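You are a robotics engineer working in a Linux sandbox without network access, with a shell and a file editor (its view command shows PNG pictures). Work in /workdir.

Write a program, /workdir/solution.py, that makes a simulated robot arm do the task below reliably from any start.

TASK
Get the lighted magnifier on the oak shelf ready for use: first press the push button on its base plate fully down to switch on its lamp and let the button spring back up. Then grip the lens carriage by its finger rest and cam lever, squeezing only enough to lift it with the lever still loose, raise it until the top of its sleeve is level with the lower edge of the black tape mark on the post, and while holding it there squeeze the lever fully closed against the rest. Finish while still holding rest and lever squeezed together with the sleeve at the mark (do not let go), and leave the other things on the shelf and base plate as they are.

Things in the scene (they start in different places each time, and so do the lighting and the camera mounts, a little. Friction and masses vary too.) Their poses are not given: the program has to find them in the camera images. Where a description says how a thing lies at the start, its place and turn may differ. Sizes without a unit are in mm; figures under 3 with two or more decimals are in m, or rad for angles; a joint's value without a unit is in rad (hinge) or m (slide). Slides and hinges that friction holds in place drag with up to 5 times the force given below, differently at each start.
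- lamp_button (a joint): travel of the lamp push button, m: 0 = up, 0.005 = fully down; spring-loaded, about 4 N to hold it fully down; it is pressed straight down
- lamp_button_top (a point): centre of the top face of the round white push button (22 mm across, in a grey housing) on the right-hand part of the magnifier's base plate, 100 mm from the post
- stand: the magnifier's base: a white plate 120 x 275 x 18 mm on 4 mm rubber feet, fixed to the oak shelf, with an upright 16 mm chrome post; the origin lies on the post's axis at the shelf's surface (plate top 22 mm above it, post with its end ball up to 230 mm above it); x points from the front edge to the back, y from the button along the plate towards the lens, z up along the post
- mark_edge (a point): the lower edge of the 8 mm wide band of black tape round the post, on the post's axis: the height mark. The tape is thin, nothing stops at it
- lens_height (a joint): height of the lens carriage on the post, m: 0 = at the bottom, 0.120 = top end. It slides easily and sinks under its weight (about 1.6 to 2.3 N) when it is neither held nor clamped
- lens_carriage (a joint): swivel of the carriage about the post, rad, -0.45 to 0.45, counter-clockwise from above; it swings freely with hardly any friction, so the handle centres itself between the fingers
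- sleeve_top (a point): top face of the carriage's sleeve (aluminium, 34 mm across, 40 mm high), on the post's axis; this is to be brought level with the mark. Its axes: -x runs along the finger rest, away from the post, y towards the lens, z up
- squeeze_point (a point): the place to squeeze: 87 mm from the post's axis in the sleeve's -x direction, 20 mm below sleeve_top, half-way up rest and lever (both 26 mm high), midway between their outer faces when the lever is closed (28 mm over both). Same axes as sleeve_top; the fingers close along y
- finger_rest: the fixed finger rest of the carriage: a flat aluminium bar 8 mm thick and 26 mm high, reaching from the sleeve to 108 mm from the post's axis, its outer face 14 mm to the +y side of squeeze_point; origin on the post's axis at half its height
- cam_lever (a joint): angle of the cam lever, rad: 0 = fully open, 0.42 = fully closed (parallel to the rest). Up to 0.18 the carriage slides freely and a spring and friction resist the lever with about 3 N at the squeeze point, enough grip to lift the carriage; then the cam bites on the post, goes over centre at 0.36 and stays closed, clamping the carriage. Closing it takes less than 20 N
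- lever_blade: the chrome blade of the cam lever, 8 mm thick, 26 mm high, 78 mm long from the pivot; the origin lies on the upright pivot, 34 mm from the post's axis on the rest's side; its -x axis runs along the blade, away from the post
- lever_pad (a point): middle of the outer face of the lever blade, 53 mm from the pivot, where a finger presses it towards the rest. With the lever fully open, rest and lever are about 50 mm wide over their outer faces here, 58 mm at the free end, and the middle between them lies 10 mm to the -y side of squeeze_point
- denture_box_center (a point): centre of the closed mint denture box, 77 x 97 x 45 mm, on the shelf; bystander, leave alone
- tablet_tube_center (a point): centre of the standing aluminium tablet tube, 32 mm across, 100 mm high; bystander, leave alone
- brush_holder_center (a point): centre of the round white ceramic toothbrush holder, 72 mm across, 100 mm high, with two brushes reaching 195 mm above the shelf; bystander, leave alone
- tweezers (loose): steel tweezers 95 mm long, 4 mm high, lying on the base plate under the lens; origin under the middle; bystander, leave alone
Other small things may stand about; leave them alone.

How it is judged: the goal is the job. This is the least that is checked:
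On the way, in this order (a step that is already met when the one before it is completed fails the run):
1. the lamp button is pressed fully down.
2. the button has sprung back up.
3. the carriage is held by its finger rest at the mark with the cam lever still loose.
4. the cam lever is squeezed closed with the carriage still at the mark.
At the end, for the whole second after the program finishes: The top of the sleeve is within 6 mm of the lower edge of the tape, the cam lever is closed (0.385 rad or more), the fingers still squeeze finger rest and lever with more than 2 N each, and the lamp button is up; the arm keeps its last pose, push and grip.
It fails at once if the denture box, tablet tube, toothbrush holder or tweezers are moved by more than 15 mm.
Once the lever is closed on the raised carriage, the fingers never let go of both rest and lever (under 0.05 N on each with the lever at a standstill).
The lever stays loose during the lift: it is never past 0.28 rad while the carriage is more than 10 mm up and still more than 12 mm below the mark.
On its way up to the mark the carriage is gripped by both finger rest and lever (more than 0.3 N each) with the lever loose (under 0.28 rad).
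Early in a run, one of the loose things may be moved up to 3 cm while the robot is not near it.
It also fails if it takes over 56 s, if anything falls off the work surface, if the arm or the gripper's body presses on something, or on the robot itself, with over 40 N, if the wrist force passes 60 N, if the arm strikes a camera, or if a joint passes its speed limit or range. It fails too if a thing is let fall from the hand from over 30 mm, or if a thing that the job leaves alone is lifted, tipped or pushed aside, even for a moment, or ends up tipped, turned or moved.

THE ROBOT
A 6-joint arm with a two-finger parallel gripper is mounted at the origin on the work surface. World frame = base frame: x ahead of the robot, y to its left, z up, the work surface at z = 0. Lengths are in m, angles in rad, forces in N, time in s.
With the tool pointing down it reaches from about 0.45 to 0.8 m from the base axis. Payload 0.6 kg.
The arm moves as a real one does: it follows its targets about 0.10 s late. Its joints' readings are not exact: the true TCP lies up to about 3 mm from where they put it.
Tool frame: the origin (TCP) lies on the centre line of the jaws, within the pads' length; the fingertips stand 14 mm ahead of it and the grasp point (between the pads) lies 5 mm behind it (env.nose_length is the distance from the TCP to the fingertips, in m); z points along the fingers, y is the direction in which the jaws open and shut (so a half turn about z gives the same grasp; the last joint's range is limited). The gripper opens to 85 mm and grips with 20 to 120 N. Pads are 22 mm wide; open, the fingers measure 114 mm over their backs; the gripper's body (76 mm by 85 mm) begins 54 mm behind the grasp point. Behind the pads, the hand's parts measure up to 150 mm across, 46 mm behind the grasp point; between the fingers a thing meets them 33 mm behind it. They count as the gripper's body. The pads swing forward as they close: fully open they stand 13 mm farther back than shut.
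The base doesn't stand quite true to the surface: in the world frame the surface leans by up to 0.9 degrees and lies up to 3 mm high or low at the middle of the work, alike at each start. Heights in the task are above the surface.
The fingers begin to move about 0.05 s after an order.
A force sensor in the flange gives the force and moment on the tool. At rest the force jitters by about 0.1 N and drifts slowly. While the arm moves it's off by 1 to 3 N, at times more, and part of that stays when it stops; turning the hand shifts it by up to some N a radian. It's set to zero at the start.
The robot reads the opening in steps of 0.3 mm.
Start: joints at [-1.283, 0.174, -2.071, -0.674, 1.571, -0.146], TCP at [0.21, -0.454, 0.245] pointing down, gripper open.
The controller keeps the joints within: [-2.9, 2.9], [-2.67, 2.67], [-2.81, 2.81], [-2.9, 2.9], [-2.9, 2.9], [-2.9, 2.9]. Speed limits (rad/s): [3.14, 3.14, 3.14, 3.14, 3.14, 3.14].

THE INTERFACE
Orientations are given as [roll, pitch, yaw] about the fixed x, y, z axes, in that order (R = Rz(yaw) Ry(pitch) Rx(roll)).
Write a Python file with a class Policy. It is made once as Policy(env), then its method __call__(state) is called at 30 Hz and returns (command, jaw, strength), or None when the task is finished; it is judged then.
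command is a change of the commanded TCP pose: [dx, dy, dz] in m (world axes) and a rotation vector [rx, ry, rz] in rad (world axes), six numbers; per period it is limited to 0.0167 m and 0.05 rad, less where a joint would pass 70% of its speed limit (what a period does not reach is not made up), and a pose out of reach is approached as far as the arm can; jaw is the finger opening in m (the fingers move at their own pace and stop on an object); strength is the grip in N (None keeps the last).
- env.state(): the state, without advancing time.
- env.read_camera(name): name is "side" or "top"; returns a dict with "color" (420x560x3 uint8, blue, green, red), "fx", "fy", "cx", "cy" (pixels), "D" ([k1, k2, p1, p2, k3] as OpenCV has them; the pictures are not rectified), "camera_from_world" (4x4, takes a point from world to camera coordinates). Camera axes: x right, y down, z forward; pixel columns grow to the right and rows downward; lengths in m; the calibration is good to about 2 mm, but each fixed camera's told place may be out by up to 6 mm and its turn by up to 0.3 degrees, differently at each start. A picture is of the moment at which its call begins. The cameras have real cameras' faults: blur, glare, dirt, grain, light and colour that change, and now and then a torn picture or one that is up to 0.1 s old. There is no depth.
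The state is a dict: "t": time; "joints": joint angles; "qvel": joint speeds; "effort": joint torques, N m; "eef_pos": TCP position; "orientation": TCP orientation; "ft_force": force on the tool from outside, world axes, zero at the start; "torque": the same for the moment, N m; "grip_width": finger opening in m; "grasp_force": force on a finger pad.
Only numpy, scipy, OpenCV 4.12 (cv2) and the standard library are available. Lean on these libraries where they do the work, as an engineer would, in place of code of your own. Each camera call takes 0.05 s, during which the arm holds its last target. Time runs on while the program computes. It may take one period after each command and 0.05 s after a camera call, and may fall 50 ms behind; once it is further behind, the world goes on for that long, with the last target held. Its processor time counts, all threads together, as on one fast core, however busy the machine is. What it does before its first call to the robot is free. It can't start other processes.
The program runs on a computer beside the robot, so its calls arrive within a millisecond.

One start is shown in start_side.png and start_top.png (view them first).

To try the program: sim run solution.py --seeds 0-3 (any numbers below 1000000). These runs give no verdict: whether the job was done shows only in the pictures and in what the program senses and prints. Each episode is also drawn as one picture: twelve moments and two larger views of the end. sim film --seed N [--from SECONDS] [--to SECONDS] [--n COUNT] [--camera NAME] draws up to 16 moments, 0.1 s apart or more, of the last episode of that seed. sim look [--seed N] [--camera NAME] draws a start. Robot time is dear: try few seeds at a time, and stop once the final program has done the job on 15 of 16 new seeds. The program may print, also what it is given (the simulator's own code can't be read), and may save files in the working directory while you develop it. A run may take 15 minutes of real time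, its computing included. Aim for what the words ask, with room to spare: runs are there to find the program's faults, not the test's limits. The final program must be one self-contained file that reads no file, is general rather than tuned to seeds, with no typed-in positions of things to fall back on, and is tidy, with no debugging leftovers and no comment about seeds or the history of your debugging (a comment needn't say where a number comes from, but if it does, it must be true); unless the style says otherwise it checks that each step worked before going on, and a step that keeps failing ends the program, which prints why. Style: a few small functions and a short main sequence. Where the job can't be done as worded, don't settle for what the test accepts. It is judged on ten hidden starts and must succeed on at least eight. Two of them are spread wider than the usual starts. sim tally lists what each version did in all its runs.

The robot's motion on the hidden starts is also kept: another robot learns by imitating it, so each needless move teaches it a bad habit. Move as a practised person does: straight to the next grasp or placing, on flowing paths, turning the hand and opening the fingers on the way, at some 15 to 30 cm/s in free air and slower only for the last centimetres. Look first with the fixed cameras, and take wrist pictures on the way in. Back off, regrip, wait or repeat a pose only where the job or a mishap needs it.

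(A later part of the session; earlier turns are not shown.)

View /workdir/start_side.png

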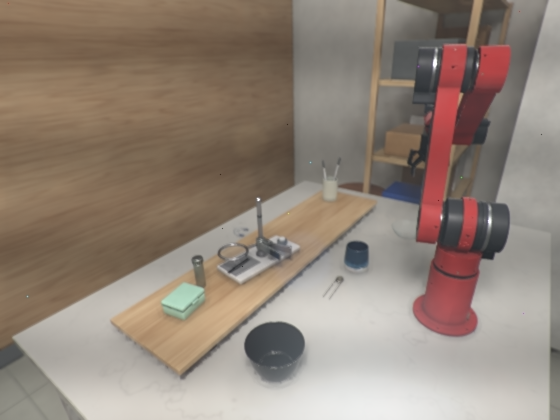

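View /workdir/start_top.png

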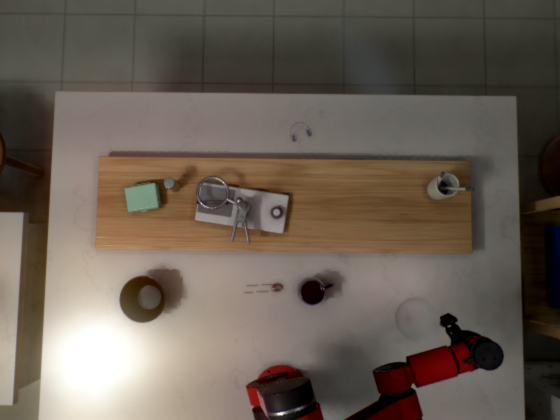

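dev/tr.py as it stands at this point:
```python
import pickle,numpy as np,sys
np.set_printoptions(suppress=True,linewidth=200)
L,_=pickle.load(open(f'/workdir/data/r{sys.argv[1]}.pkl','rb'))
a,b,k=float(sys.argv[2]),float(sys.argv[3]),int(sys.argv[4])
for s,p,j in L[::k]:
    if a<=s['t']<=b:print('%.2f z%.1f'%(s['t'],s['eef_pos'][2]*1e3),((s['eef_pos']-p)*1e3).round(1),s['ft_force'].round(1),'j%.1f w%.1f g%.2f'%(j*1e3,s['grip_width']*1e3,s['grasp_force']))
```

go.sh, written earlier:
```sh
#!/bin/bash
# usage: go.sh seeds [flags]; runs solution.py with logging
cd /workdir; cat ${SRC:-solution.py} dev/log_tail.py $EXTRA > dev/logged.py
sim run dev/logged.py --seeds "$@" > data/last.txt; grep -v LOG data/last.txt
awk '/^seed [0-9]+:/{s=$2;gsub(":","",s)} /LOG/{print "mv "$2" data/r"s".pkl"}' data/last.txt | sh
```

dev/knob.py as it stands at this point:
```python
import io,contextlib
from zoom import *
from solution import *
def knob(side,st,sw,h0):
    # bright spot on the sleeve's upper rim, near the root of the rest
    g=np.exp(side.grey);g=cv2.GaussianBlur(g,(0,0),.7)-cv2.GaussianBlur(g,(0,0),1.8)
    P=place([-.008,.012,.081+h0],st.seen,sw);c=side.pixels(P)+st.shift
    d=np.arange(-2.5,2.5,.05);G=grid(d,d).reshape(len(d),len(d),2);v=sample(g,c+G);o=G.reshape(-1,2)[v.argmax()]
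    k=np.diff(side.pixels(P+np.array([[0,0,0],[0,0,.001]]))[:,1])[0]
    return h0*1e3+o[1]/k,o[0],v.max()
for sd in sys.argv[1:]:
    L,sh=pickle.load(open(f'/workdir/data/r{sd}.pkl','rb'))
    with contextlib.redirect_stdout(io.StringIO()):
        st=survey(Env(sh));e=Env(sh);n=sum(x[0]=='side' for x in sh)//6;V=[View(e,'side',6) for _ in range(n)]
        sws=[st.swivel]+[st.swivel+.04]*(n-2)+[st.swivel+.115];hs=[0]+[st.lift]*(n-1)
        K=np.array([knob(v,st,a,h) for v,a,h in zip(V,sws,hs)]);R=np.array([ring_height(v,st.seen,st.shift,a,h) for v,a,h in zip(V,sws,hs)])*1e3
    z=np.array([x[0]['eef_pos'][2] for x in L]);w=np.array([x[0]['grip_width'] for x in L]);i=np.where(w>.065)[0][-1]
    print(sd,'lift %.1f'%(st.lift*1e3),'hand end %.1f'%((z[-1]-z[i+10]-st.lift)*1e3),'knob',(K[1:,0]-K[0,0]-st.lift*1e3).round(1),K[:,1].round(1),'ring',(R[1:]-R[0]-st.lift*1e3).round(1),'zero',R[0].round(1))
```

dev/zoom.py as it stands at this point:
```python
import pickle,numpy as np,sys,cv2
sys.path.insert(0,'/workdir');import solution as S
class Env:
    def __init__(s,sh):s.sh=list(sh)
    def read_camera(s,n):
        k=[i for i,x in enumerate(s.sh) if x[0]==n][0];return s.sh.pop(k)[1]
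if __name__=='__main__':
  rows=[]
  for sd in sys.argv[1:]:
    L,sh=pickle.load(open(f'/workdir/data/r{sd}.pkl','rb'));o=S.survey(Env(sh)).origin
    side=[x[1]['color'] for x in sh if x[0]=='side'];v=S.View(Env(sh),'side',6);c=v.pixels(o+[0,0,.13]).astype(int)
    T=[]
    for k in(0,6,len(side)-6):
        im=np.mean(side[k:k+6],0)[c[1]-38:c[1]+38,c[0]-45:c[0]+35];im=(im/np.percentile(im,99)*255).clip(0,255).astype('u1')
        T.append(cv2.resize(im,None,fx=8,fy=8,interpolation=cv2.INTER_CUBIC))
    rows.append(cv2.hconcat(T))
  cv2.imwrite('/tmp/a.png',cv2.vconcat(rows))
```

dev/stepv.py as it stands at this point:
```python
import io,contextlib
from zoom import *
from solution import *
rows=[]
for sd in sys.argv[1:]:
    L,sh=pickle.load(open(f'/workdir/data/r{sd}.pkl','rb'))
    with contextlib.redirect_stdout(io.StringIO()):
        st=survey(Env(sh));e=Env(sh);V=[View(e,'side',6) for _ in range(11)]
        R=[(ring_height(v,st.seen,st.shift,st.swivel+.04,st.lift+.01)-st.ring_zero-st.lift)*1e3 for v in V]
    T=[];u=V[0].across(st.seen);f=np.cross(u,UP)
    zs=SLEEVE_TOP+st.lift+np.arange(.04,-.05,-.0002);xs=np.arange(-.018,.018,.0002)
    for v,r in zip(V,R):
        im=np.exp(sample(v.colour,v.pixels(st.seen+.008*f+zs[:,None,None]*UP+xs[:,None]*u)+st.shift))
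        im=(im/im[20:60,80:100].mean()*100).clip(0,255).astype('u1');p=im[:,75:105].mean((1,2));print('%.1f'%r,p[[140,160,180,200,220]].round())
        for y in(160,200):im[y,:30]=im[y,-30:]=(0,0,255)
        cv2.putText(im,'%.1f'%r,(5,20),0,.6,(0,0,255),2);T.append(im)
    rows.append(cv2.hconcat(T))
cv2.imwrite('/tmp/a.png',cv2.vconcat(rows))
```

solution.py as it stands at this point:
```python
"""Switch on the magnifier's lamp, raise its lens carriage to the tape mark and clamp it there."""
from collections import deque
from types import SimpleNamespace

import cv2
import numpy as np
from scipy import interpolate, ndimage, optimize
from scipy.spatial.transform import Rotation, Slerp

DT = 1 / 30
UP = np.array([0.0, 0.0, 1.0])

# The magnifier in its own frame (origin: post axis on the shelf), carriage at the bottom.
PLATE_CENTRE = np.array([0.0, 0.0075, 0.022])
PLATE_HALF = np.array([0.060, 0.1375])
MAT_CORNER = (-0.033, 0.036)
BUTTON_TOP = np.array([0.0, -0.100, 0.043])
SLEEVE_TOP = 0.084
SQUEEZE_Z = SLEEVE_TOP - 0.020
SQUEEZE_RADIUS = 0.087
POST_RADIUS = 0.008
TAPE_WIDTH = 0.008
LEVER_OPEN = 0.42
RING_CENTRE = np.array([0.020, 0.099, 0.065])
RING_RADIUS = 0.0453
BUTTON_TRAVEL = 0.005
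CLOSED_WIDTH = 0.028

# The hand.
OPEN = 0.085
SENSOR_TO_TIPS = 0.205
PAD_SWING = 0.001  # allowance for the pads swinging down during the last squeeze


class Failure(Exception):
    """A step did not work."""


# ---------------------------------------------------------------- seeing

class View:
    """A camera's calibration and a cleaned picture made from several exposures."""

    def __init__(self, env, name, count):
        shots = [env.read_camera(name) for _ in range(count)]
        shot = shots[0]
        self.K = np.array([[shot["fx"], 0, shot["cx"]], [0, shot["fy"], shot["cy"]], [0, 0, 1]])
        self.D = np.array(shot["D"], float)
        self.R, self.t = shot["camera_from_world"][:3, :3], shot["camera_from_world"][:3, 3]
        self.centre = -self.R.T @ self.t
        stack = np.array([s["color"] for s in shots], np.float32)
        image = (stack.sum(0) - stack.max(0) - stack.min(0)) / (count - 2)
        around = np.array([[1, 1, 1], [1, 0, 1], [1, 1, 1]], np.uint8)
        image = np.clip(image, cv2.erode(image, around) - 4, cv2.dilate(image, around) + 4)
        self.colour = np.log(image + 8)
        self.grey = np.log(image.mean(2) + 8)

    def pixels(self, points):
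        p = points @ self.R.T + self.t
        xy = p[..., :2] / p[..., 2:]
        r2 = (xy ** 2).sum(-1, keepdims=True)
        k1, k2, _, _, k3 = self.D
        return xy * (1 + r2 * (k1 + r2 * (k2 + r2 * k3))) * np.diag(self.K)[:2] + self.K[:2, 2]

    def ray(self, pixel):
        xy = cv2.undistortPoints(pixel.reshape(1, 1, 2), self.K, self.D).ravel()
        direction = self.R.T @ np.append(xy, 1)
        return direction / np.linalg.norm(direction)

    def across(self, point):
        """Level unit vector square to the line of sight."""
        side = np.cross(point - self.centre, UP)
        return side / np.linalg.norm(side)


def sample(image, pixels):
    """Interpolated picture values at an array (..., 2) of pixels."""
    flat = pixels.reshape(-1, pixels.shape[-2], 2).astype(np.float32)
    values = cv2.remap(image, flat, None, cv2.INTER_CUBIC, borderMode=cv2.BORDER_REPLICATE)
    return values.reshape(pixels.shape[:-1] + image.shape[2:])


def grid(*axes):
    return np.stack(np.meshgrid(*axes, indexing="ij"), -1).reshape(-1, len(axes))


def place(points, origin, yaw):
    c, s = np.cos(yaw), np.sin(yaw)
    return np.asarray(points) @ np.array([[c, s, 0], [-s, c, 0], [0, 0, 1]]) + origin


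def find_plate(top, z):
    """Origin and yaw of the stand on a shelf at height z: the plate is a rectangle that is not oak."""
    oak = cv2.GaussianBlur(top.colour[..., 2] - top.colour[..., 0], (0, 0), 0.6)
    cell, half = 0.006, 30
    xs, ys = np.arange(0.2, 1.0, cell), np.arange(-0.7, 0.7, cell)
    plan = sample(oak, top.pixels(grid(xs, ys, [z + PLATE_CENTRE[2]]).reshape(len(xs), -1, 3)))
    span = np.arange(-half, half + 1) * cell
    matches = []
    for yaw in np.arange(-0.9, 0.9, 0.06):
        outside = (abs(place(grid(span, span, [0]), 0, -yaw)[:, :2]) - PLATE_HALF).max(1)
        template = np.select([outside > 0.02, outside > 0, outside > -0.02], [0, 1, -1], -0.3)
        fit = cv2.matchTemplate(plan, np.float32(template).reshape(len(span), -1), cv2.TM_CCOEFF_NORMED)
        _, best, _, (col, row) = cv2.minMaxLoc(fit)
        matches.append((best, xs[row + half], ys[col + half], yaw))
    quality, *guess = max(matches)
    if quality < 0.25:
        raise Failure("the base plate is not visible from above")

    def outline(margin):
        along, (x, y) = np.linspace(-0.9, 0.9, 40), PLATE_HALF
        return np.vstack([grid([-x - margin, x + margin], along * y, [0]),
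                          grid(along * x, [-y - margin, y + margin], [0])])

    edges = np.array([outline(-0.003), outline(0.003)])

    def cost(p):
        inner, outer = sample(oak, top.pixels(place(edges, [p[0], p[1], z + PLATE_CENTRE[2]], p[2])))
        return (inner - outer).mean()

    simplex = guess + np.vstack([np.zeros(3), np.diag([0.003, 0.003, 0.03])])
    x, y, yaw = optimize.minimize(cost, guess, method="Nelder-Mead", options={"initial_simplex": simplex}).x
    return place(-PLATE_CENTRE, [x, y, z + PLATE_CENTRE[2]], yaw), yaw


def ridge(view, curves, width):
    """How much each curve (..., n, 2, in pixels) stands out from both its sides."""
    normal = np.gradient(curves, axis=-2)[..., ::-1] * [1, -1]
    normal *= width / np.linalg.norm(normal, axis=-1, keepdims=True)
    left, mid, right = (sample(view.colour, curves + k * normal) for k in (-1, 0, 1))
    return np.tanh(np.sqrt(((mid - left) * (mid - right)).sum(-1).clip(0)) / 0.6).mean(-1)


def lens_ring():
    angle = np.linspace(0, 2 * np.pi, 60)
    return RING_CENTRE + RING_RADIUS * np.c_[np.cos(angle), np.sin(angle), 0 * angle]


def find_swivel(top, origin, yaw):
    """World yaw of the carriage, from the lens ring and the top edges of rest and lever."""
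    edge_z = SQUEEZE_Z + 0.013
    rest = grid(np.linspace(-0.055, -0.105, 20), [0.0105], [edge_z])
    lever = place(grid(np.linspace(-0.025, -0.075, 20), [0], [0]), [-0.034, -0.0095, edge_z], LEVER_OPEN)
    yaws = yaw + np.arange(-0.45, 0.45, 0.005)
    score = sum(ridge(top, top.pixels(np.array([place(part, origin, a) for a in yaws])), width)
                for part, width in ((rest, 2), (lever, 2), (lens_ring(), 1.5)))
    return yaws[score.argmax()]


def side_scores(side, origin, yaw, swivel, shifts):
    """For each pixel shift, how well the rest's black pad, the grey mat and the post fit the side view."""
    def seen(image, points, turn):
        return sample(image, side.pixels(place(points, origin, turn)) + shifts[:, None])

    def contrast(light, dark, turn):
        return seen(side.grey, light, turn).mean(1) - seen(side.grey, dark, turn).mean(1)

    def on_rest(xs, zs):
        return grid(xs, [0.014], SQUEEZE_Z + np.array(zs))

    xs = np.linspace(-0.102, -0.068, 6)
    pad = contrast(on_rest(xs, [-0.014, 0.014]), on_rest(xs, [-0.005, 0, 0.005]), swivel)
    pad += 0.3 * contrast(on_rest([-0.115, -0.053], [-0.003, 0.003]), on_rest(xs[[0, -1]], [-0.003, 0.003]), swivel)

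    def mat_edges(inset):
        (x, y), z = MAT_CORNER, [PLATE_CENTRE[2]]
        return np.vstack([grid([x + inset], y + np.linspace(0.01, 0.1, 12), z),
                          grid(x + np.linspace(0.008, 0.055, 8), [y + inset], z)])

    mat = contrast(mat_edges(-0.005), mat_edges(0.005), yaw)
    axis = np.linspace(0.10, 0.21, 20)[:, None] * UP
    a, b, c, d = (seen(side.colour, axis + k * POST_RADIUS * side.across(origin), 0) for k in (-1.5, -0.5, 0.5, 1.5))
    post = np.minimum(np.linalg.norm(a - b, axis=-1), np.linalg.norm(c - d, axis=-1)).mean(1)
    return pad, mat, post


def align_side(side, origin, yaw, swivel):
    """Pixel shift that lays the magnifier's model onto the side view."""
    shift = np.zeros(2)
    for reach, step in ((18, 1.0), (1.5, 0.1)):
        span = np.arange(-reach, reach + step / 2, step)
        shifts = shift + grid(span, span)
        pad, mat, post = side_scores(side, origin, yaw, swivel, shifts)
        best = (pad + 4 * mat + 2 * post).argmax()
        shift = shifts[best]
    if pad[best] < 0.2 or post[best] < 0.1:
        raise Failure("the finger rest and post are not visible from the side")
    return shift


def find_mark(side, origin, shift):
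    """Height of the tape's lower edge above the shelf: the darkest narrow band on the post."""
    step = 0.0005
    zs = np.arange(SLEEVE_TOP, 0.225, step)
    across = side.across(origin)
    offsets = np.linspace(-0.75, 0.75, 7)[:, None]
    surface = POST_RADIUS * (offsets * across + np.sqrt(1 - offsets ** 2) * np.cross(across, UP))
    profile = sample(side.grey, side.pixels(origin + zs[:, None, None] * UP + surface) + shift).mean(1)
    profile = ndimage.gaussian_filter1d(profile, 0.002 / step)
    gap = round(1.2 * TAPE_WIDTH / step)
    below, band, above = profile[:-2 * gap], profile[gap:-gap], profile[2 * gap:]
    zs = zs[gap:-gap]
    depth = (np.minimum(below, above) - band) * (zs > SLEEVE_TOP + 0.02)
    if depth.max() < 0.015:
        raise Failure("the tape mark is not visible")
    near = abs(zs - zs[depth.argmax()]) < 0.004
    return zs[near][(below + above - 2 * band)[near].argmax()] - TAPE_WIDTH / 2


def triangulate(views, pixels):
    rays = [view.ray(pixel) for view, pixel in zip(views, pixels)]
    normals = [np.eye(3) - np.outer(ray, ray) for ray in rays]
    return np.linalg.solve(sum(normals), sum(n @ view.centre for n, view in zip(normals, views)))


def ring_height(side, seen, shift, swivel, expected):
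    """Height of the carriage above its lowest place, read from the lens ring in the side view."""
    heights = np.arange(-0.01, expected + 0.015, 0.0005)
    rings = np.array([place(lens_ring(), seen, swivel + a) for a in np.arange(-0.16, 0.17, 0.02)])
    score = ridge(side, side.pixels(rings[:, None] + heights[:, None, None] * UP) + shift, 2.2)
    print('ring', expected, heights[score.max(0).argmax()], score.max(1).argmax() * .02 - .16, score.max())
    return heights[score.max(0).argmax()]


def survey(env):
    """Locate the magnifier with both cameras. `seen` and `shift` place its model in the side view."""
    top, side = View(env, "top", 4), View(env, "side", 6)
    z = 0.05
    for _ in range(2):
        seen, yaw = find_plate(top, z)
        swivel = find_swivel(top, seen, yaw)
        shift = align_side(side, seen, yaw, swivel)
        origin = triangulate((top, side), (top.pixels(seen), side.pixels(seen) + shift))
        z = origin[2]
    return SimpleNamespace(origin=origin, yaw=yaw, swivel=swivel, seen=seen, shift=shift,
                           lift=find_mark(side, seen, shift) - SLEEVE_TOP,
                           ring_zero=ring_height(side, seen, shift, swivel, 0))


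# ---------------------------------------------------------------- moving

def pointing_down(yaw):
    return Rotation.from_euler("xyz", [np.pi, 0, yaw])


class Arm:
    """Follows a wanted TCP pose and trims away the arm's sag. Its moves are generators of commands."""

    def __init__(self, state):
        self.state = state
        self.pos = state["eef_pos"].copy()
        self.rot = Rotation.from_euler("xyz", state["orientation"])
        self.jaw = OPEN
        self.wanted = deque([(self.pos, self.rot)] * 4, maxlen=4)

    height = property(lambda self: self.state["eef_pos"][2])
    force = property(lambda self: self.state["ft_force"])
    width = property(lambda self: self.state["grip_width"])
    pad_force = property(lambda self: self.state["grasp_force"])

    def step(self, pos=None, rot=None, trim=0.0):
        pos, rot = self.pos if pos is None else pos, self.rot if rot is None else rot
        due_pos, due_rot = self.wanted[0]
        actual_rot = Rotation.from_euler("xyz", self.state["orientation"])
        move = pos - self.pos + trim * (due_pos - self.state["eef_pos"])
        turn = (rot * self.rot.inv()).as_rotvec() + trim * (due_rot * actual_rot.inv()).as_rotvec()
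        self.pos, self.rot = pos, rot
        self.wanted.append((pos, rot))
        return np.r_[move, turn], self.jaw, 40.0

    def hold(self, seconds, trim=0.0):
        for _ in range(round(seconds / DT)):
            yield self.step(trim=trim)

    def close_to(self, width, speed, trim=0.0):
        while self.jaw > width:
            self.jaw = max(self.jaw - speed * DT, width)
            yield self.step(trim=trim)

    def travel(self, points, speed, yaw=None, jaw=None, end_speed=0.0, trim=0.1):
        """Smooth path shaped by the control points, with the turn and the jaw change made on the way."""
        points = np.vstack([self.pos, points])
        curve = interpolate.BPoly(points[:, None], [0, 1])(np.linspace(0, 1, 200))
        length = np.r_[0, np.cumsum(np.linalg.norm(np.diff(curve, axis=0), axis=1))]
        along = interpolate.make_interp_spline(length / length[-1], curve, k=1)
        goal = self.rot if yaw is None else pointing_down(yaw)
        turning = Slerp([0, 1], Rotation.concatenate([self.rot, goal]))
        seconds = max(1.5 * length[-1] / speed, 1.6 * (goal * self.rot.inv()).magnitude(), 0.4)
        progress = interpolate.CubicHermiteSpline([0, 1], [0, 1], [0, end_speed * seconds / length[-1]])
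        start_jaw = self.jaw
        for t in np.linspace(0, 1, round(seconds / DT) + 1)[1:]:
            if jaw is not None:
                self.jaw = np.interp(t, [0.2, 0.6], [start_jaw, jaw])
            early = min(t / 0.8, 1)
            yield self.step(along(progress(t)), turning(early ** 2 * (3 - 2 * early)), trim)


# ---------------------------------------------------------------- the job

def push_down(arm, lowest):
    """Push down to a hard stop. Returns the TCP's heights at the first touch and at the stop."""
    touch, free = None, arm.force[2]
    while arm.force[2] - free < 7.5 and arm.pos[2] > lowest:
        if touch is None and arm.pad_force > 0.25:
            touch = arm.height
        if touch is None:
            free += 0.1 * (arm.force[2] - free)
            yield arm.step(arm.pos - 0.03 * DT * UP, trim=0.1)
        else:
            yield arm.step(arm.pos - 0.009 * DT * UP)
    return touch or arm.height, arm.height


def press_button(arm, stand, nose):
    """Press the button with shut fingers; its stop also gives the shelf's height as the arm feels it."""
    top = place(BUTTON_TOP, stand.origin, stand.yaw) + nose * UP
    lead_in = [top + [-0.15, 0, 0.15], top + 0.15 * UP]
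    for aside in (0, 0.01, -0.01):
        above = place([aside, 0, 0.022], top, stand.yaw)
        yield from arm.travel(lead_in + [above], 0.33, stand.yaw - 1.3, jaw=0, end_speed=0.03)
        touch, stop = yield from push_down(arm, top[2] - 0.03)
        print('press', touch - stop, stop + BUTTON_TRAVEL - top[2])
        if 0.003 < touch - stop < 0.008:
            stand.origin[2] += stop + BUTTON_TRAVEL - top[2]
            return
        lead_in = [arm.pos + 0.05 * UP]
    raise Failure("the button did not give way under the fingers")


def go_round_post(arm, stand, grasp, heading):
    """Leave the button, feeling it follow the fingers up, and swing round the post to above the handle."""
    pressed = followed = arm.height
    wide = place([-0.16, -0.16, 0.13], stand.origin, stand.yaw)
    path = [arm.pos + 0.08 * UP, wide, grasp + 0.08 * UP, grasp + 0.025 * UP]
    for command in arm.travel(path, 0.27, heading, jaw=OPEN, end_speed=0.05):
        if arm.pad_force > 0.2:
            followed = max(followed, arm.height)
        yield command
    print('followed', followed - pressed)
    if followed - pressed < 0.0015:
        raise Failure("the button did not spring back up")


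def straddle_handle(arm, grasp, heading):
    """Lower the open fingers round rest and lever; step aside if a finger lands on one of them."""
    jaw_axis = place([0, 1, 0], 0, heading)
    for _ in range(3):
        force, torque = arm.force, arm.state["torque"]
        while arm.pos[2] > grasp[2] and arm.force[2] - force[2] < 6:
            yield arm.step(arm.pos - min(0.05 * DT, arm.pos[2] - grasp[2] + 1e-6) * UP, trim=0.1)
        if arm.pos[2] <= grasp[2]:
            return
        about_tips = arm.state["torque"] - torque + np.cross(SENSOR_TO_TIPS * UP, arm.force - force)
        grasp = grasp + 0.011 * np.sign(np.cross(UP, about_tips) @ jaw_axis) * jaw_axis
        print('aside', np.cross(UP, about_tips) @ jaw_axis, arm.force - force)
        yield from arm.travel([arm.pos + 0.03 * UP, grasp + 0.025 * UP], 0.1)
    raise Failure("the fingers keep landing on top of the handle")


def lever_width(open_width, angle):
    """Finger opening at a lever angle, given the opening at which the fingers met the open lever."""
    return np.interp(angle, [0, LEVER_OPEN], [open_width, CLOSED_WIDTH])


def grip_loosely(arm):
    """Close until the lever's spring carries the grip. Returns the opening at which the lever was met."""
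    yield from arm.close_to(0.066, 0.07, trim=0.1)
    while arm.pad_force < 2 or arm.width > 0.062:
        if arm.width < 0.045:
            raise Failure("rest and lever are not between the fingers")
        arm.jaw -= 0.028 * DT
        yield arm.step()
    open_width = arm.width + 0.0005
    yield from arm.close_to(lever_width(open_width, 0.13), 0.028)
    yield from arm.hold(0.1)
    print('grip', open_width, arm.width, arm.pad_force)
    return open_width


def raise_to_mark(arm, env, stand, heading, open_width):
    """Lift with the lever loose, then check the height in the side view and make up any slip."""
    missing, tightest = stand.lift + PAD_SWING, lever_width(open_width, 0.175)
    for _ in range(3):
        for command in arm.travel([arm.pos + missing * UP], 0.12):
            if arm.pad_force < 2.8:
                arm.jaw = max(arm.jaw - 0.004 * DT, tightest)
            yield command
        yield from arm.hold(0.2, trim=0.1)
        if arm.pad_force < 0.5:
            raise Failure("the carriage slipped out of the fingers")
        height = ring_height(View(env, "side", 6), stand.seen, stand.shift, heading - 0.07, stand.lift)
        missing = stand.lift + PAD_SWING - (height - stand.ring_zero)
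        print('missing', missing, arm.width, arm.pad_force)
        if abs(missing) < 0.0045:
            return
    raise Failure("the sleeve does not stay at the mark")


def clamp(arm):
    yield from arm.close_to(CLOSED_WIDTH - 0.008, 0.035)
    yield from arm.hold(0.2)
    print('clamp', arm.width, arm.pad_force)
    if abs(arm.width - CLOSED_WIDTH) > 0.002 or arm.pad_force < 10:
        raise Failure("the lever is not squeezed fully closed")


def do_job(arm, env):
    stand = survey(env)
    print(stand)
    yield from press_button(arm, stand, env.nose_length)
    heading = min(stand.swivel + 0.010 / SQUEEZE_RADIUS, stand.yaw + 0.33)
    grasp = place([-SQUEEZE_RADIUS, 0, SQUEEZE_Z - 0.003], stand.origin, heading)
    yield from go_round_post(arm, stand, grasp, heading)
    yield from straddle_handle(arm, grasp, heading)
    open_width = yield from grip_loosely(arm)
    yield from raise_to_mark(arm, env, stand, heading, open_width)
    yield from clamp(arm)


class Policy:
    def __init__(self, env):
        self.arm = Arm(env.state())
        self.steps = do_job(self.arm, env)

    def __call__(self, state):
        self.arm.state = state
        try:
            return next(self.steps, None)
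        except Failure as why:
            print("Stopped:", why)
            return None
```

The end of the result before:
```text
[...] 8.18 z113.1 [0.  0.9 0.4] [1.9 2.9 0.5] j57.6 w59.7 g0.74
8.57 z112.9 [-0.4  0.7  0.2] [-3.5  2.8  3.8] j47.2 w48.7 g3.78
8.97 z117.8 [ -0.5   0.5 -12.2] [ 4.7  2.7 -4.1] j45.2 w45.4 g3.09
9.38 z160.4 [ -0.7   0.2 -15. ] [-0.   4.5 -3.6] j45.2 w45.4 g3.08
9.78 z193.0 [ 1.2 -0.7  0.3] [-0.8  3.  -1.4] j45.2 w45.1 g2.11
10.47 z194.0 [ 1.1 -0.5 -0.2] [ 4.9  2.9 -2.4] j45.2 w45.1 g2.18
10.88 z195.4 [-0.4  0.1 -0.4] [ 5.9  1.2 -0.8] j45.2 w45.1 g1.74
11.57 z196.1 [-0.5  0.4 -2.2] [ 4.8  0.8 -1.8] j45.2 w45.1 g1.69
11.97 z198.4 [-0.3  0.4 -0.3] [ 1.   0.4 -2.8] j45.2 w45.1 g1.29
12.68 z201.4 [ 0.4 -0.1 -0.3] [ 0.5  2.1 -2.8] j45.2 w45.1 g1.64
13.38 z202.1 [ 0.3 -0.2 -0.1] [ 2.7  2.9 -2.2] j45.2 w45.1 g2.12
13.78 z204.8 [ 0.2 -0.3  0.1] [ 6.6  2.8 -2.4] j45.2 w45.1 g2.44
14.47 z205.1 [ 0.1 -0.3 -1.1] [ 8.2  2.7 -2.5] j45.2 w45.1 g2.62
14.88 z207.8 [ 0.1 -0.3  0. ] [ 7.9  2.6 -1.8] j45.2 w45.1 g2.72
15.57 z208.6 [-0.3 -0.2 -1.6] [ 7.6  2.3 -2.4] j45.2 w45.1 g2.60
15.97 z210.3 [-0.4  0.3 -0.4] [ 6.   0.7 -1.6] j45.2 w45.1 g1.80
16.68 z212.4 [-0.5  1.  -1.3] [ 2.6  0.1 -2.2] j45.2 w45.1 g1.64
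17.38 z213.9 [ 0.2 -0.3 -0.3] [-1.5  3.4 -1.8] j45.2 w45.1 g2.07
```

```bash
cd /workdir; python3 - <<'E'
s=open('solution.py').read()
a=s.index('def raise_to_mark');b=s.index('def do_job')
s=s[:a]+'''def keeping_grip(arm, commands, open_width):
    """Creep shut during a move: a lever at a standstill loses its friction and with it half the grip."""
    for command in commands:
        yield command
        speed, angle = (0.0035, 0.17) if arm.pad_force > 2.6 else (0.007, 0.21)
        if arm.jaw > lever_width(open_width, angle):
            arm.jaw -= speed * DT


def raise_to_mark(arm, env, stand, heading, open_width):
    """Lift with the lever loose, then check the height in the side view and make up any slip."""
    wanted = stand.lift + CLAMP_SINK
    rise = wanted + GRIP_TAKE_UP
    for _ in range(3):
        lift = chain(arm.travel([arm.pos + rise * UP], 0.13, trim=0), arm.hold(0.17))
        yield from keeping_grip(arm, lift, open_width)
        if arm.pad_force < 0.5:
            raise Failure("the carriage slipped out of the fingers")
        height = ring_height(View(env, "side", 4), stand.seen, stand.shift, heading - 0.07, wanted)
        rise = wanted - (height - stand.ring_zero)
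        print('missing', rise, arm.width, arm.pad_force)
        if abs(rise) < 0.0035:
            return
    raise Failure("the sleeve does not stay at the mark")


def clamp(arm):
    yield from arm.close_to(CLOSED_WIDTH - 0.008, 0.035)
    yield from arm.hold(0.1)
    print('clamp', arm.width, arm.pad_force)
    if abs(arm.width - CLOSED_WIDTH) > 0.003 or arm.pad_force < 10:
        raise Failure("the lever is not squeezed fully closed")


'''+s[b:]
s=s.replace("from types","from itertools import chain\nfrom types")
s=s.replace('''PAD_SWING = 0.001  # allowance for the pads swinging down during the last squeeze
''','''GRIP_TAKE_UP = 0.004  # the hand rises this much more than the carriage as the pads take the load
CLAMP_SINK = 0.001  # the pads swing down a little during the last squeeze
''')
s=s.replace('''lever_width(open_width, 0.13), 0.028)
    yield from arm.hold(0.1)
''','''lever_width(open_width, 0.08), 0.028)
''')
open('solution.py','w').write(s)
E
cat > dev/knob.py <<'E'
import io,contextlib
from zoom import *
from solution import *
for sd in sys.argv[1:]:
    L,sh=pickle.load(open(f'/workdir/data/r{sd}.pkl','rb'))
    with contextlib.redirect_stdout(io.StringIO()):
        st=survey(Env(sh));sd_=[x for x in sh if x[0]=='side'];n=(len(sd_)-12)//4
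        e=Env(sd_[6:]);V=[View(e,'side',4) for _ in range(n)]+[View(e,'side',6)]
        R=np.array([ring_height(v,st.seen,st.shift,st.swivel+.08,st.lift) for v in V])*1e3
    g=lambda k:np.array([x[0][k] for x in L]);z=g('eef_pos')[:,2];w=g('grip_width');f=g('grasp_force');i=np.where(w>.065)[0][-1]
    up=np.where((np.arange(len(z))>i)&(z>z[i]+.003))[0][0];j=np.where(np.diff(g('t'))>.1)[0][-1]
    w0=w[i+np.argmax((f[i:]>2)&(w[i:]<.062))]+.0005;ang=lambda x:.42*(w0-x)/(w0-w[-1]-.001)
    print(sd,'lift %.1f'%(st.lift*1e3),'hand %.1f'%((z[-1]-z[i+10]-st.lift)*1e3),'ring',(R-st.ring_zero*1e3-st.lift*1e3).round(1),'zero %.1f'%(st.ring_zero*1e3),
      'grip min/mean %.1f %.1f'%(f[up:j+2].min(),f[up:j+2].mean()),'after %.1f'%f[j:].min(),'angle %.2f-%.2f'%(ang(w[up]),ang(w[j+1])),'w0 %.1f wend %.1f'%(w0*1e3,w[-1]*1e3))
E
dev/go.sh 12-17 | grep -E "^seed.*ran|peaks|Stop|press|foll|aside|Error"; cd dev; python3 knob.py 12 13 14 15 16 17; python3 tr.py 12 8.9 12 2
```

```text
seed 12: ran (12.99 s, 0.06 s of it while the program computed)
  peaks (forces smoothed over 0.04 s; joint_speed as a share of its limit): {'wrist_N': 14.69, 'joint_speed': 0.37}
    press 0.00486041761858623 -0.000927426980910348
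    followed 0.004427615558781253
seed 13: ran (12.78 s, 0.05 s of it while the program computed)
  peaks (forces smoothed over 0.04 s; joint_speed as a share of its limit): {'wrist_N': 16.55, 'joint_speed': 0.38}
    press 0.004444161972535776 0.0025696139400794987
    followed 0.004153505903738031
seed 14: ran (12.1 s)
  peaks (forces smoothed over 0.04 s; joint_speed as a share of its limit): {'wrist_N': 16.68, 'joint_speed': 0.39}
    press 0.00434987387938035 -0.0033136534030758225
    followed 0.005226998403208644
seed 15: ran (12.02 s, 0.06 s of it while the program computed)
  peaks (forces smoothed over 0.04 s; joint_speed as a share of its limit): {'wrist_N': 17.05, 'joint_speed': 0.38}
    press 0.004546404916955141 0.0023835272148930026
    followed 0.004792463530984628
seed 16: ran (12.3 s)
  peaks (forces smoothed over 0.04 s; joint_speed as a share of its limit): {'wrist_N': 17.63, 'joint_speed': 0.38}
    press 0.004529944550384857 -0.005488770565925033
    followed 0.004947383675611802
seed 17: ran (12.22 s, 0.05 s of it while the program computed)
  peaks (forces smoothed over 0.04 s; joint_speed as a share of its limit): {'wrist_N': 16.11, 'joint_speed': 0.39}
    press 0.004941144809124179 -0.010952798225920254
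    followed 0.0047752946536955415
12 lift 87.5 hand 3.5 ring [2.5 2. ] zero -2.5 grip min/mean 2.8 3.3 after 3.7 angle 0.09-0.15 w0 53.9 wend 27.0
13 lift 93.5 hand 3.9 ring [ 1. -0.] zero 1.5 grip min/mean 3.0 3.4 after 3.8 angle 0.09-0.15 w0 54.7 wend 26.4
14 lift 75.5 hand 5.0 ring [ 1.  -1.5] zero -0.5 grip min/mean 1.6 2.9 after 1.6 angle 0.09-0.14 w0 56.6 wend 26.7
15 lift 93.5 hand 4.9 ring [2. 1.] zero -1.5 grip min/mean 1.5 2.7 after 1.5 angle 0.09-0.15 w0 56.6 wend 26.4
16 lift 86.0 hand 3.7 ring [-0.5 -0.5] zero 1.5 grip min/mean 3.0 3.4 after 3.7 angle 0.08-0.14 w0 55.8 wend 26.4
17 lift 50.0 hand 4.1 ring [ 1.  -0.5] zero 0.5 grip min/mean 1.9 2.9 after 3.2 angle 0.09-0.13 w0 57.4 wend 27.5
8.96 z112.9 [-0.  -0.2  0.3] [-0.3 -1.6  0.3] j52.0 w54.2 g0.41
9.03 z112.9 [-0.2  0.2  0.3] [-0.9 -0.   1.5] j50.1 w52.5 g3.35
9.09 z112.9 [-0.3  0.7  0.3] [-2.3  0.1  2.5] j48.9 w50.6 g3.52
9.16 z112.8 [-0.5  0.9 -0.8] [-2.9  0.1  3. ] j48.8 w49.2 g3.51
9.22 z112.8 [-0.5  0.9 -3.7] [-3.  -0.1  4. ] j48.6 w49.0 g3.55
9.29 z113.5 [-0.6  0.7 -7.7] [0.2 0.8 1.2] j48.3 w48.7 g3.24
9.36 z116.0 [ -0.8   0.5 -11.1] [ 3.3  0.6 -4.3] j48.1 w48.4 g2.83
9.43 z120.8 [ -0.8   0.5 -13.2] [ 0.9  0.  -4.1] j47.9 w48.1 g2.99
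9.49 z127.0 [ -0.9   0.5 -14.8] [ 1.8  0.9 -2.5] j47.6 w47.9 g3.05
9.56 z134.2 [ -0.9   0.5 -16. ] [ 2.3  0.7 -3. ] j47.4 w47.9 g3.13
9.62 z142.0 [ -1.    0.5 -16.8] [ 1.7  0.6 -2.2] j47.2 w47.6 g3.13
9.69 z150.4 [ -1.1   0.5 -17.1] [ 0.8  0.  -3.7] j46.9 w47.3 g3.19
9.76 z158.9 [ -1.2   0.4 -16.9] [ 1.1 -0.6 -3.3] j46.7 w47.0 g3.21
9.82 z167.5 [ -1.3   0.4 -16.2] [ 0.6  0.4 -3.6] j46.5 w46.8 g3.25
9.89 z175.7 [ -1.4   0.4 -14.9] [-0.2 -0.6 -3.4] j46.2 w46.5 g3.28
9.96 z183.4 [ -1.4   0.4 -13.1] [ 0.1  0.7 -2.7] j46.0 w46.2 g3.32
10.03 z190.3 [ -1.5   0.4 -10.9] [-0.4 -0.6 -2.1] j45.8 w46.2 g3.36
10.09 z196.0 [-1.6  0.4 -8. ] [-1.  -0.8 -3.8] j45.5 w45.9 g3.41
10.16 z200.3 [-1.6  0.4 -4.8] [-2.2  0.2 -2.5] j45.3 w45.7 g3.56
10.22 z203.0 [-1.6  0.5 -2.1] [-3.3  0.1 -2.7] j45.1 w45.4 g3.62
10.29 z203.8 [-1.6  0.6 -1.3] [-4.4  0.1 -3.4] j44.8 w45.1 g3.72
10.36 z203.7 [-1.6  0.5 -1.4] [-4.8  0.2 -2.6] j43.4 w44.8 g3.74
10.62 z203.7 [-1.7  0.5 -1.3] [-6.   0.3 -2.7] j41.1 w44.0 g3.94
10.69 z203.5 [-1.9  0.6 -1.5] [-7.4  0.4 -1.7] j38.8 w41.5 g6.17
10.76 z203.3 [-2.3  0.6 -1.8] [-10.7  -1.   -0.2] j36.4 w39.3 g9.04
10.82 z203.1 [-2.6  0.7 -2. ] [-13.2  -0.7   1.2] j34.1 w37.1 g9.79
10.89 z203.0 [-2.7  0.7 -2. ] [-14.9  -1.8   2.6] j31.8 w34.6 g8.92
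10.96 z203.4 [-2.2  0.6 -1.7] [-12.6  -1.6   2.2] j29.4 w32.5 g6.93
11.03 z203.6 [-1.9  0.1 -1.4] [-8.8 -2.3  0.5] j27.1 w30.0 g5.59
11.09 z204.0 [-1.4 -0.2 -1.1] [-4.8 -1.7 -0. ] j24.8 w27.8 g20.53
11.16 z203.9 [-1.4 -0.6 -1.2] [-9.3 -3.2  1.5] j22.4 w27.0 g38.51
11.22 z203.9 [-1.4 -0.6 -1.1] [-9.6 -3.3  1.7] j20.1 w27.0 g38.74
11.29 z204.0 [-1.4 -0.6 -1.1] [-9.1 -3.1  1. ] j20.0 w27.0 g38.70
11.36 z204.0 [-1.4 -0.6 -1.1] [-9.4 -3.1  1.2] j20.0 w27.0 g38.69
```

```bash
cd /workdir/dev; python3 tr.py 15 7.9 10.3 2; echo; python3 tr.py 14 8.6 9.9 2;  python3 zoom.py 14 15 17 >/dev/null; python3 -c "
import cv2;a=cv2.imread('/tmp/a.png');cv2.imwrite('/tmp/a.png',cv2.resize(a,None,fx=.7,fy=.7))"
```

View /tmp/a.png

```text
7.96 z112.2 [-0.2  0.1  0.1] [-4.7 -0.   1.4] j52.9 w55.3 g2.90
8.03 z112.2 [-0.4  0.2  0.1] [-5.6  0.7  3. ] j51.2 w53.4 g3.00
8.09 z112.1 [-0.4  0.3 -0.9] [-6.1  0.8  3.1] j51.0 w51.4 g3.02
8.16 z112.1 [-0.5  0.3 -3.7] [-5.4  0.3  3.8] j50.8 w51.1 g2.93
8.22 z113.0 [-0.6  0.2 -7.3] [-1.6 -0.1  1.5] j50.6 w50.9 g2.61
8.29 z115.5 [ -0.8   0.3 -10.4] [ 1.   0.  -2.9] j50.1 w50.6 g2.34
8.36 z120.1 [ -0.9   0.3 -12.6] [-0.9  0.2 -2.7] j49.6 w50.3 g2.52
8.43 z125.9 [ -1.    0.3 -14.4] [-1.1 -0.6 -3.1] j49.2 w49.8 g2.58
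8.49 z132.6 [ -1.1   0.3 -15.8] [-0.  -0.5 -2.3] j48.8 w49.2 g2.62
8.56 z140.2 [ -1.2   0.3 -16.8] [-0.8 -0.2 -2.8] j48.6 w49.0 g2.61
8.62 z148.4 [ -1.3   0.3 -17.3] [-1.3  0.8 -2.2] j48.4 w48.7 g2.63
8.69 z156.9 [ -1.4   0.3 -17.3] [-1.5 -0.3 -2.3] j48.1 w48.4 g2.65
8.76 z165.5 [ -1.5   0.3 -16.9] [-1.4 -1.  -2.5] j47.9 w48.1 g2.67
8.82 z174.0 [ -1.5   0.3 -16.1] [-2.  -0.2 -3. ] j47.7 w47.9 g2.69
8.89 z182.1 [ -1.6   0.3 -14.7] [-2.7 -1.6 -1.7] j47.4 w47.9 g2.72
8.96 z189.5 [ -1.7   0.3 -13. ] [-1.8 -0.7 -2. ] j47.2 w47.6 g2.74
9.03 z196.1 [ -1.8   0.3 -10.7] [-1.7 -0.6 -2.2] j47.0 w47.3 g2.74
9.09 z201.6 [-1.8  0.3 -8. ] [-1.2 -0.  -2.1] j46.7 w47.0 g2.80
9.16 z205.8 [-1.8  0.3 -4.8] [-2.  -0.4 -1.6] j46.5 w46.8 g2.82
9.22 z208.3 [-1.8  0.4 -2.3] [-4.8 -0.5 -1.2] j46.3 w46.5 g2.98
9.29 z209.1 [-1.8  0.4 -1.5] [-5.3 -0.5 -1.4] j46.0 w46.5 g3.02
9.36 z209.0 [-1.8  0.4 -1.6] [-5.5 -0.2 -2.3] j44.6 w46.2 g3.06
9.62 z210.7 [-0.   0.2  0.1] [-4.7  0.5 -1.5] j42.3 w45.1 g3.17
9.69 z210.4 [-0.4  0.2 -0.2] [-6.3  0.4 -2.3] j40.0 w42.9 g4.71
9.76 z210.1 [-0.7  0.2 -0.5] [-9.8 -0.5 -0.6] j37.6 w40.4 g7.48
9.82 z209.9 [-1.   0.2 -0.7] [-12.3   0.1   1. ] j35.3 w38.2 g8.02
9.89 z209.8 [-1.2  0.3 -0.8] [-13.8   0.6   2.3] j33.0 w35.8 g7.78
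9.96 z210.0 [-0.9  0.3 -0.6] [-13.2   0.9   2.8] j30.6 w33.6 g6.53
10.03 z210.4 [-0.5  0.2 -0.2] [-7.6  0.4  1. ] j28.3 w31.1 g5.54
10.09 z210.7 [-0.2  0.   0.1] [-7.3  0.8  2.3] j26.0 w28.9 g2.93
10.16 z210.7 [-0.3 -0.5  0.1] [-8.2 -2.7  1.7] j23.6 w27.0 g31.45
10.22 z210.7 [-0.3 -0.6  0.1] [-8.4 -1.3  2.7] j21.3 w26.4 g39.96
10.29 z210.7 [-0.3 -0.6  0.1] [-7.7 -1.2  2.5] j20.0 w26.4 g39.91

8.63 z125.3 [ -0.8   0.7 -15. ] [ 0.8  0.5 -4.3] j49.8 w50.1 g2.75
8.70 z132.5 [ -0.9   0.7 -16.3] [ 2.1  0.6 -2.5] j49.5 w49.8 g2.75
8.77 z140.4 [ -0.9   0.7 -17. ] [ 1.5  0.4 -3.5] j49.3 w49.5 g2.78
8.83 z148.8 [ -1.    0.6 -17. ] [ 1.2  1.  -2.8] j49.1 w49.5 g2.81
8.90 z157.4 [ -1.1   0.6 -16.4] [ 0.7 -0.3 -2.9] j48.8 w49.2 g2.85
8.97 z165.7 [ -1.2   0.6 -15.1] [ 1.2  0.3 -4. ] j48.6 w49.0 g2.88
9.03 z173.5 [ -1.3   0.6 -13.1] [ 0.2  1.2 -3.6] j48.4 w48.7 g2.92
9.10 z180.3 [ -1.3   0.6 -10.4] [-0.7  1.  -4. ] j48.1 w48.4 g2.96
9.17 z186.0 [-1.4  0.6 -7.1] [ 0.   0.8 -2.7] j47.9 w48.1 g3.01
9.23 z189.9 [-1.4  0.5 -3.4] [-2.7 -0.4 -2.6] j47.7 w47.9 g3.14
9.30 z191.9 [-1.4  0.6 -1.5] [-4.4  0.4 -1.8] j47.4 w47.9 g3.22
9.37 z192.1 [-1.5  0.5 -1.3] [-4.1  0.4 -2.9] j47.2 w47.6 g3.20
9.63 z193.8 [0.3 0.5 0.4] [-0.5  1.3 -1.8] j44.7 w47.3 g1.60
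9.70 z193.6 [0.1 0.4 0.2] [-2.7  0.6 -2.3] j42.4 w45.1 g3.37
9.77 z193.2 [-0.3  0.4 -0.2] [-5.1  0.8 -3.1] j40.1 w42.9 g4.65
9.83 z192.9 [-0.6  0.3 -0.4] [-8.2  0.2 -1.8] j37.7 w40.7 g7.79
9.90 z192.6 [-1.   0.1 -0.7] [-10.8  -0.8  -1.1] j35.4 w38.2 g8.36
```

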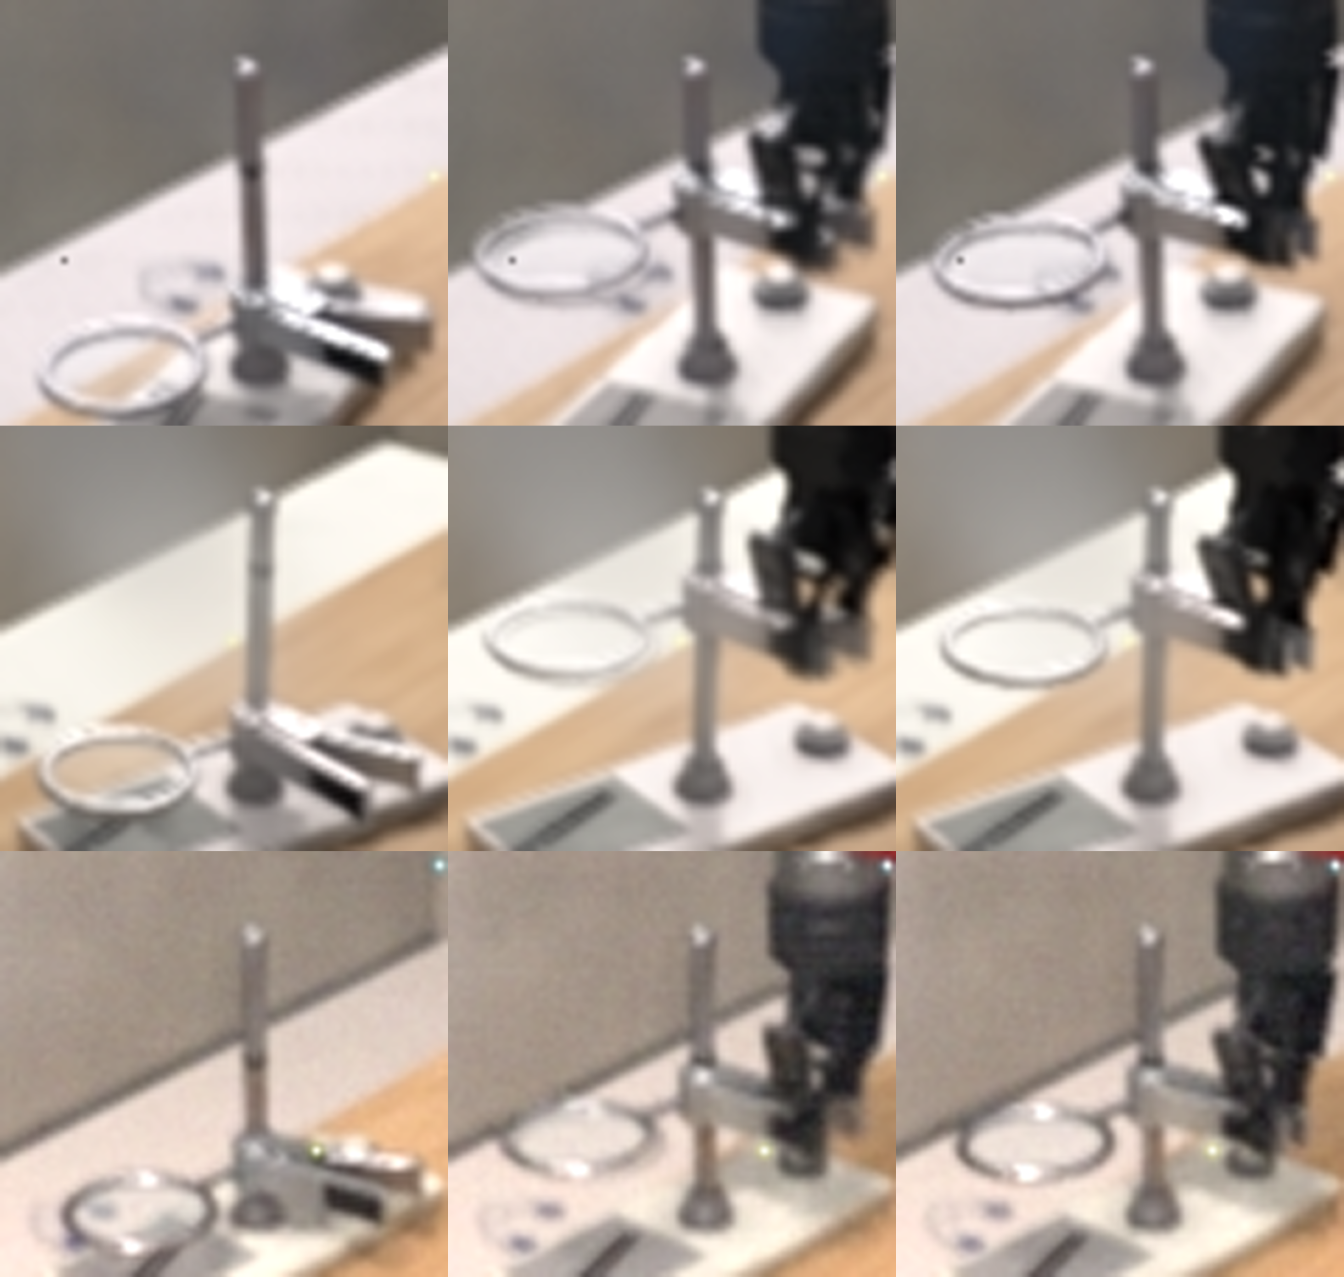

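```bash
cd /workdir; python3 - <<'E'
s=open('solution.py').read()
s=s.replace('''    def __init__(self, env, name, count):
        shots = [env.read_camera(name) for _ in range(count)]
        shot = shots[0]''','''    def __init__(self, shots):
        shot = shots[0]''').replace("/ (count - 2)","/ (len(shots) - 2)")
s=s.replace('''    top, side = View(env, "top", 4), View(env, "side", 6)
''','''    top = View([env.read_camera("top") for _ in range(4)])
    side = View([env.read_camera("side") for _ in range(6)])
''')
a=s.index('def keeping_grip');b=s.index('def raise_to_mark')
s=s[:a]+'''def keeping_grip(arm, commands, open_width):
    """Creep shut meanwhile: a lever at a standstill loses its friction and with it half the grip."""
    for command in commands:
        before = arm.state["t"]
        yield command
        speed, angle = (0.0035, 0.17) if arm.pad_force > 2.4 else (0.007, 0.21)
        if arm.jaw > lever_width(open_width, angle):
            arm.jaw -= speed * (arm.state["t"] - before)


def photograph(arm, env, shots):
    for _ in range(4):
        shots.append(env.read_camera("side"))
        yield arm.step()


'''+s[b:]
s=s.replace('''        lift = chain(arm.travel([arm.pos + rise * UP], 0.13, trim=0), arm.hold(0.17))
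''','''        shots = []
        lift = chain(arm.travel([arm.pos + rise * UP], 0.13, trim=0), arm.hold(0.13), photograph(arm, env, shots))
''').replace('View(env, "side", 4)','View(shots)').replace("arm.pad_force < 2 or","arm.pad_force < 1.7 or")
open('solution.py','w').write(s)
E
cat > dev/step_tail.py <<'E'

def raise_to_mark(arm, env, stand, heading, open_width):
    def sweep():
        for k in range(40):
            env.read_camera('side')
            yield arm.step(arm.pos + 0.0006 * UP)
            arm.jaw += 0.00012
    yield from keeping_grip(arm, chain(arm.travel([arm.pos + (stand.lift - 0.003) * UP], 0.13, trim=0), sweep()), open_width)
E
for s in 23 7; do EXTRA=dev/step_tail.py dev/go.sh $s | head -2; done; cd dev
sed -i "s/^    def read_camera(s,n):$/&/" zoom.py; cat >> zoom.py <<'E'
E
sed -i "s/S.View(Env(sh),'side',6)/S.View([x[1] for x in sh if x[0]=='side'][:6])/; s/for k in(0,6,len(side)-6)/for k in(0,len(side)-10,len(side)-6)/; s/side\[k:k+6\]/side[k:k+4]/" zoom.py
sed -i "s/e=Env(sh);V=\[View(e,'side',6) for _ in range(11)\]/q=[x[1] for x in sh if x[0]=='side'];V=[View(q[:6])]+[View(q[6+4*k:10+4*k]) for k in range(10)]/; s/-st.ring_zero-st.lift/-st.lift/" stepv.py; python3 stepv.py 23 7
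```

View /tmp/a.png

```text
seed 23: ran (13.93 s)
  peaks (forces smoothed over 0.04 s; joint_speed as a share of its limit): {'wrist_N': 13.02, 'joint_speed': 0.38}
seed 7: ran (14.2 s)
  peaks (forces smoothed over 0.04 s; joint_speed as a share of its limit): {'wrist_N': 14.64, 'joint_speed': 0.39}
-73.0 [ 99.  84.  74.  85. 102.]
-7.5 [58. 56. 58. 54. 51.]
-5.5 [49. 50. 50. 47. 47.]
-2.0 [46. 48. 45. 44. 52.]
-1.0 [45. 43. 41. 45. 50.]
1.0 [38. 36. 40. 50. 49.]
5.5 [47. 53. 64. 66. 64.]
7.5 [69. 75. 91. 95. 95.]
8.0 [104. 129. 126. 120. 126.]
12.5 [134. 152. 152. 144. 157.]
14.5 [154. 150. 136. 145. 162.]
-71.0 [97. 79. 67. 81. 96.]
-7.5 [96. 78. 63. 73. 98.]
-2.5 [ 95.  77.  61.  83. 117.]
-2.0 [ 96.  77.  64.  83. 116.]
0.0 [ 95.  76.  83. 126. 143.]
1.5 [ 91.  82.  89. 116. 157.]
4.0 [ 92.  95. 122. 141. 187.]
6.0 [101. 125. 133. 165. 182.]
8.0 [101. 116. 152. 180. 165.]
11.0 [124. 135. 170. 170. 166.]
13.0 [115. 145. 167. 163. 145.]
```

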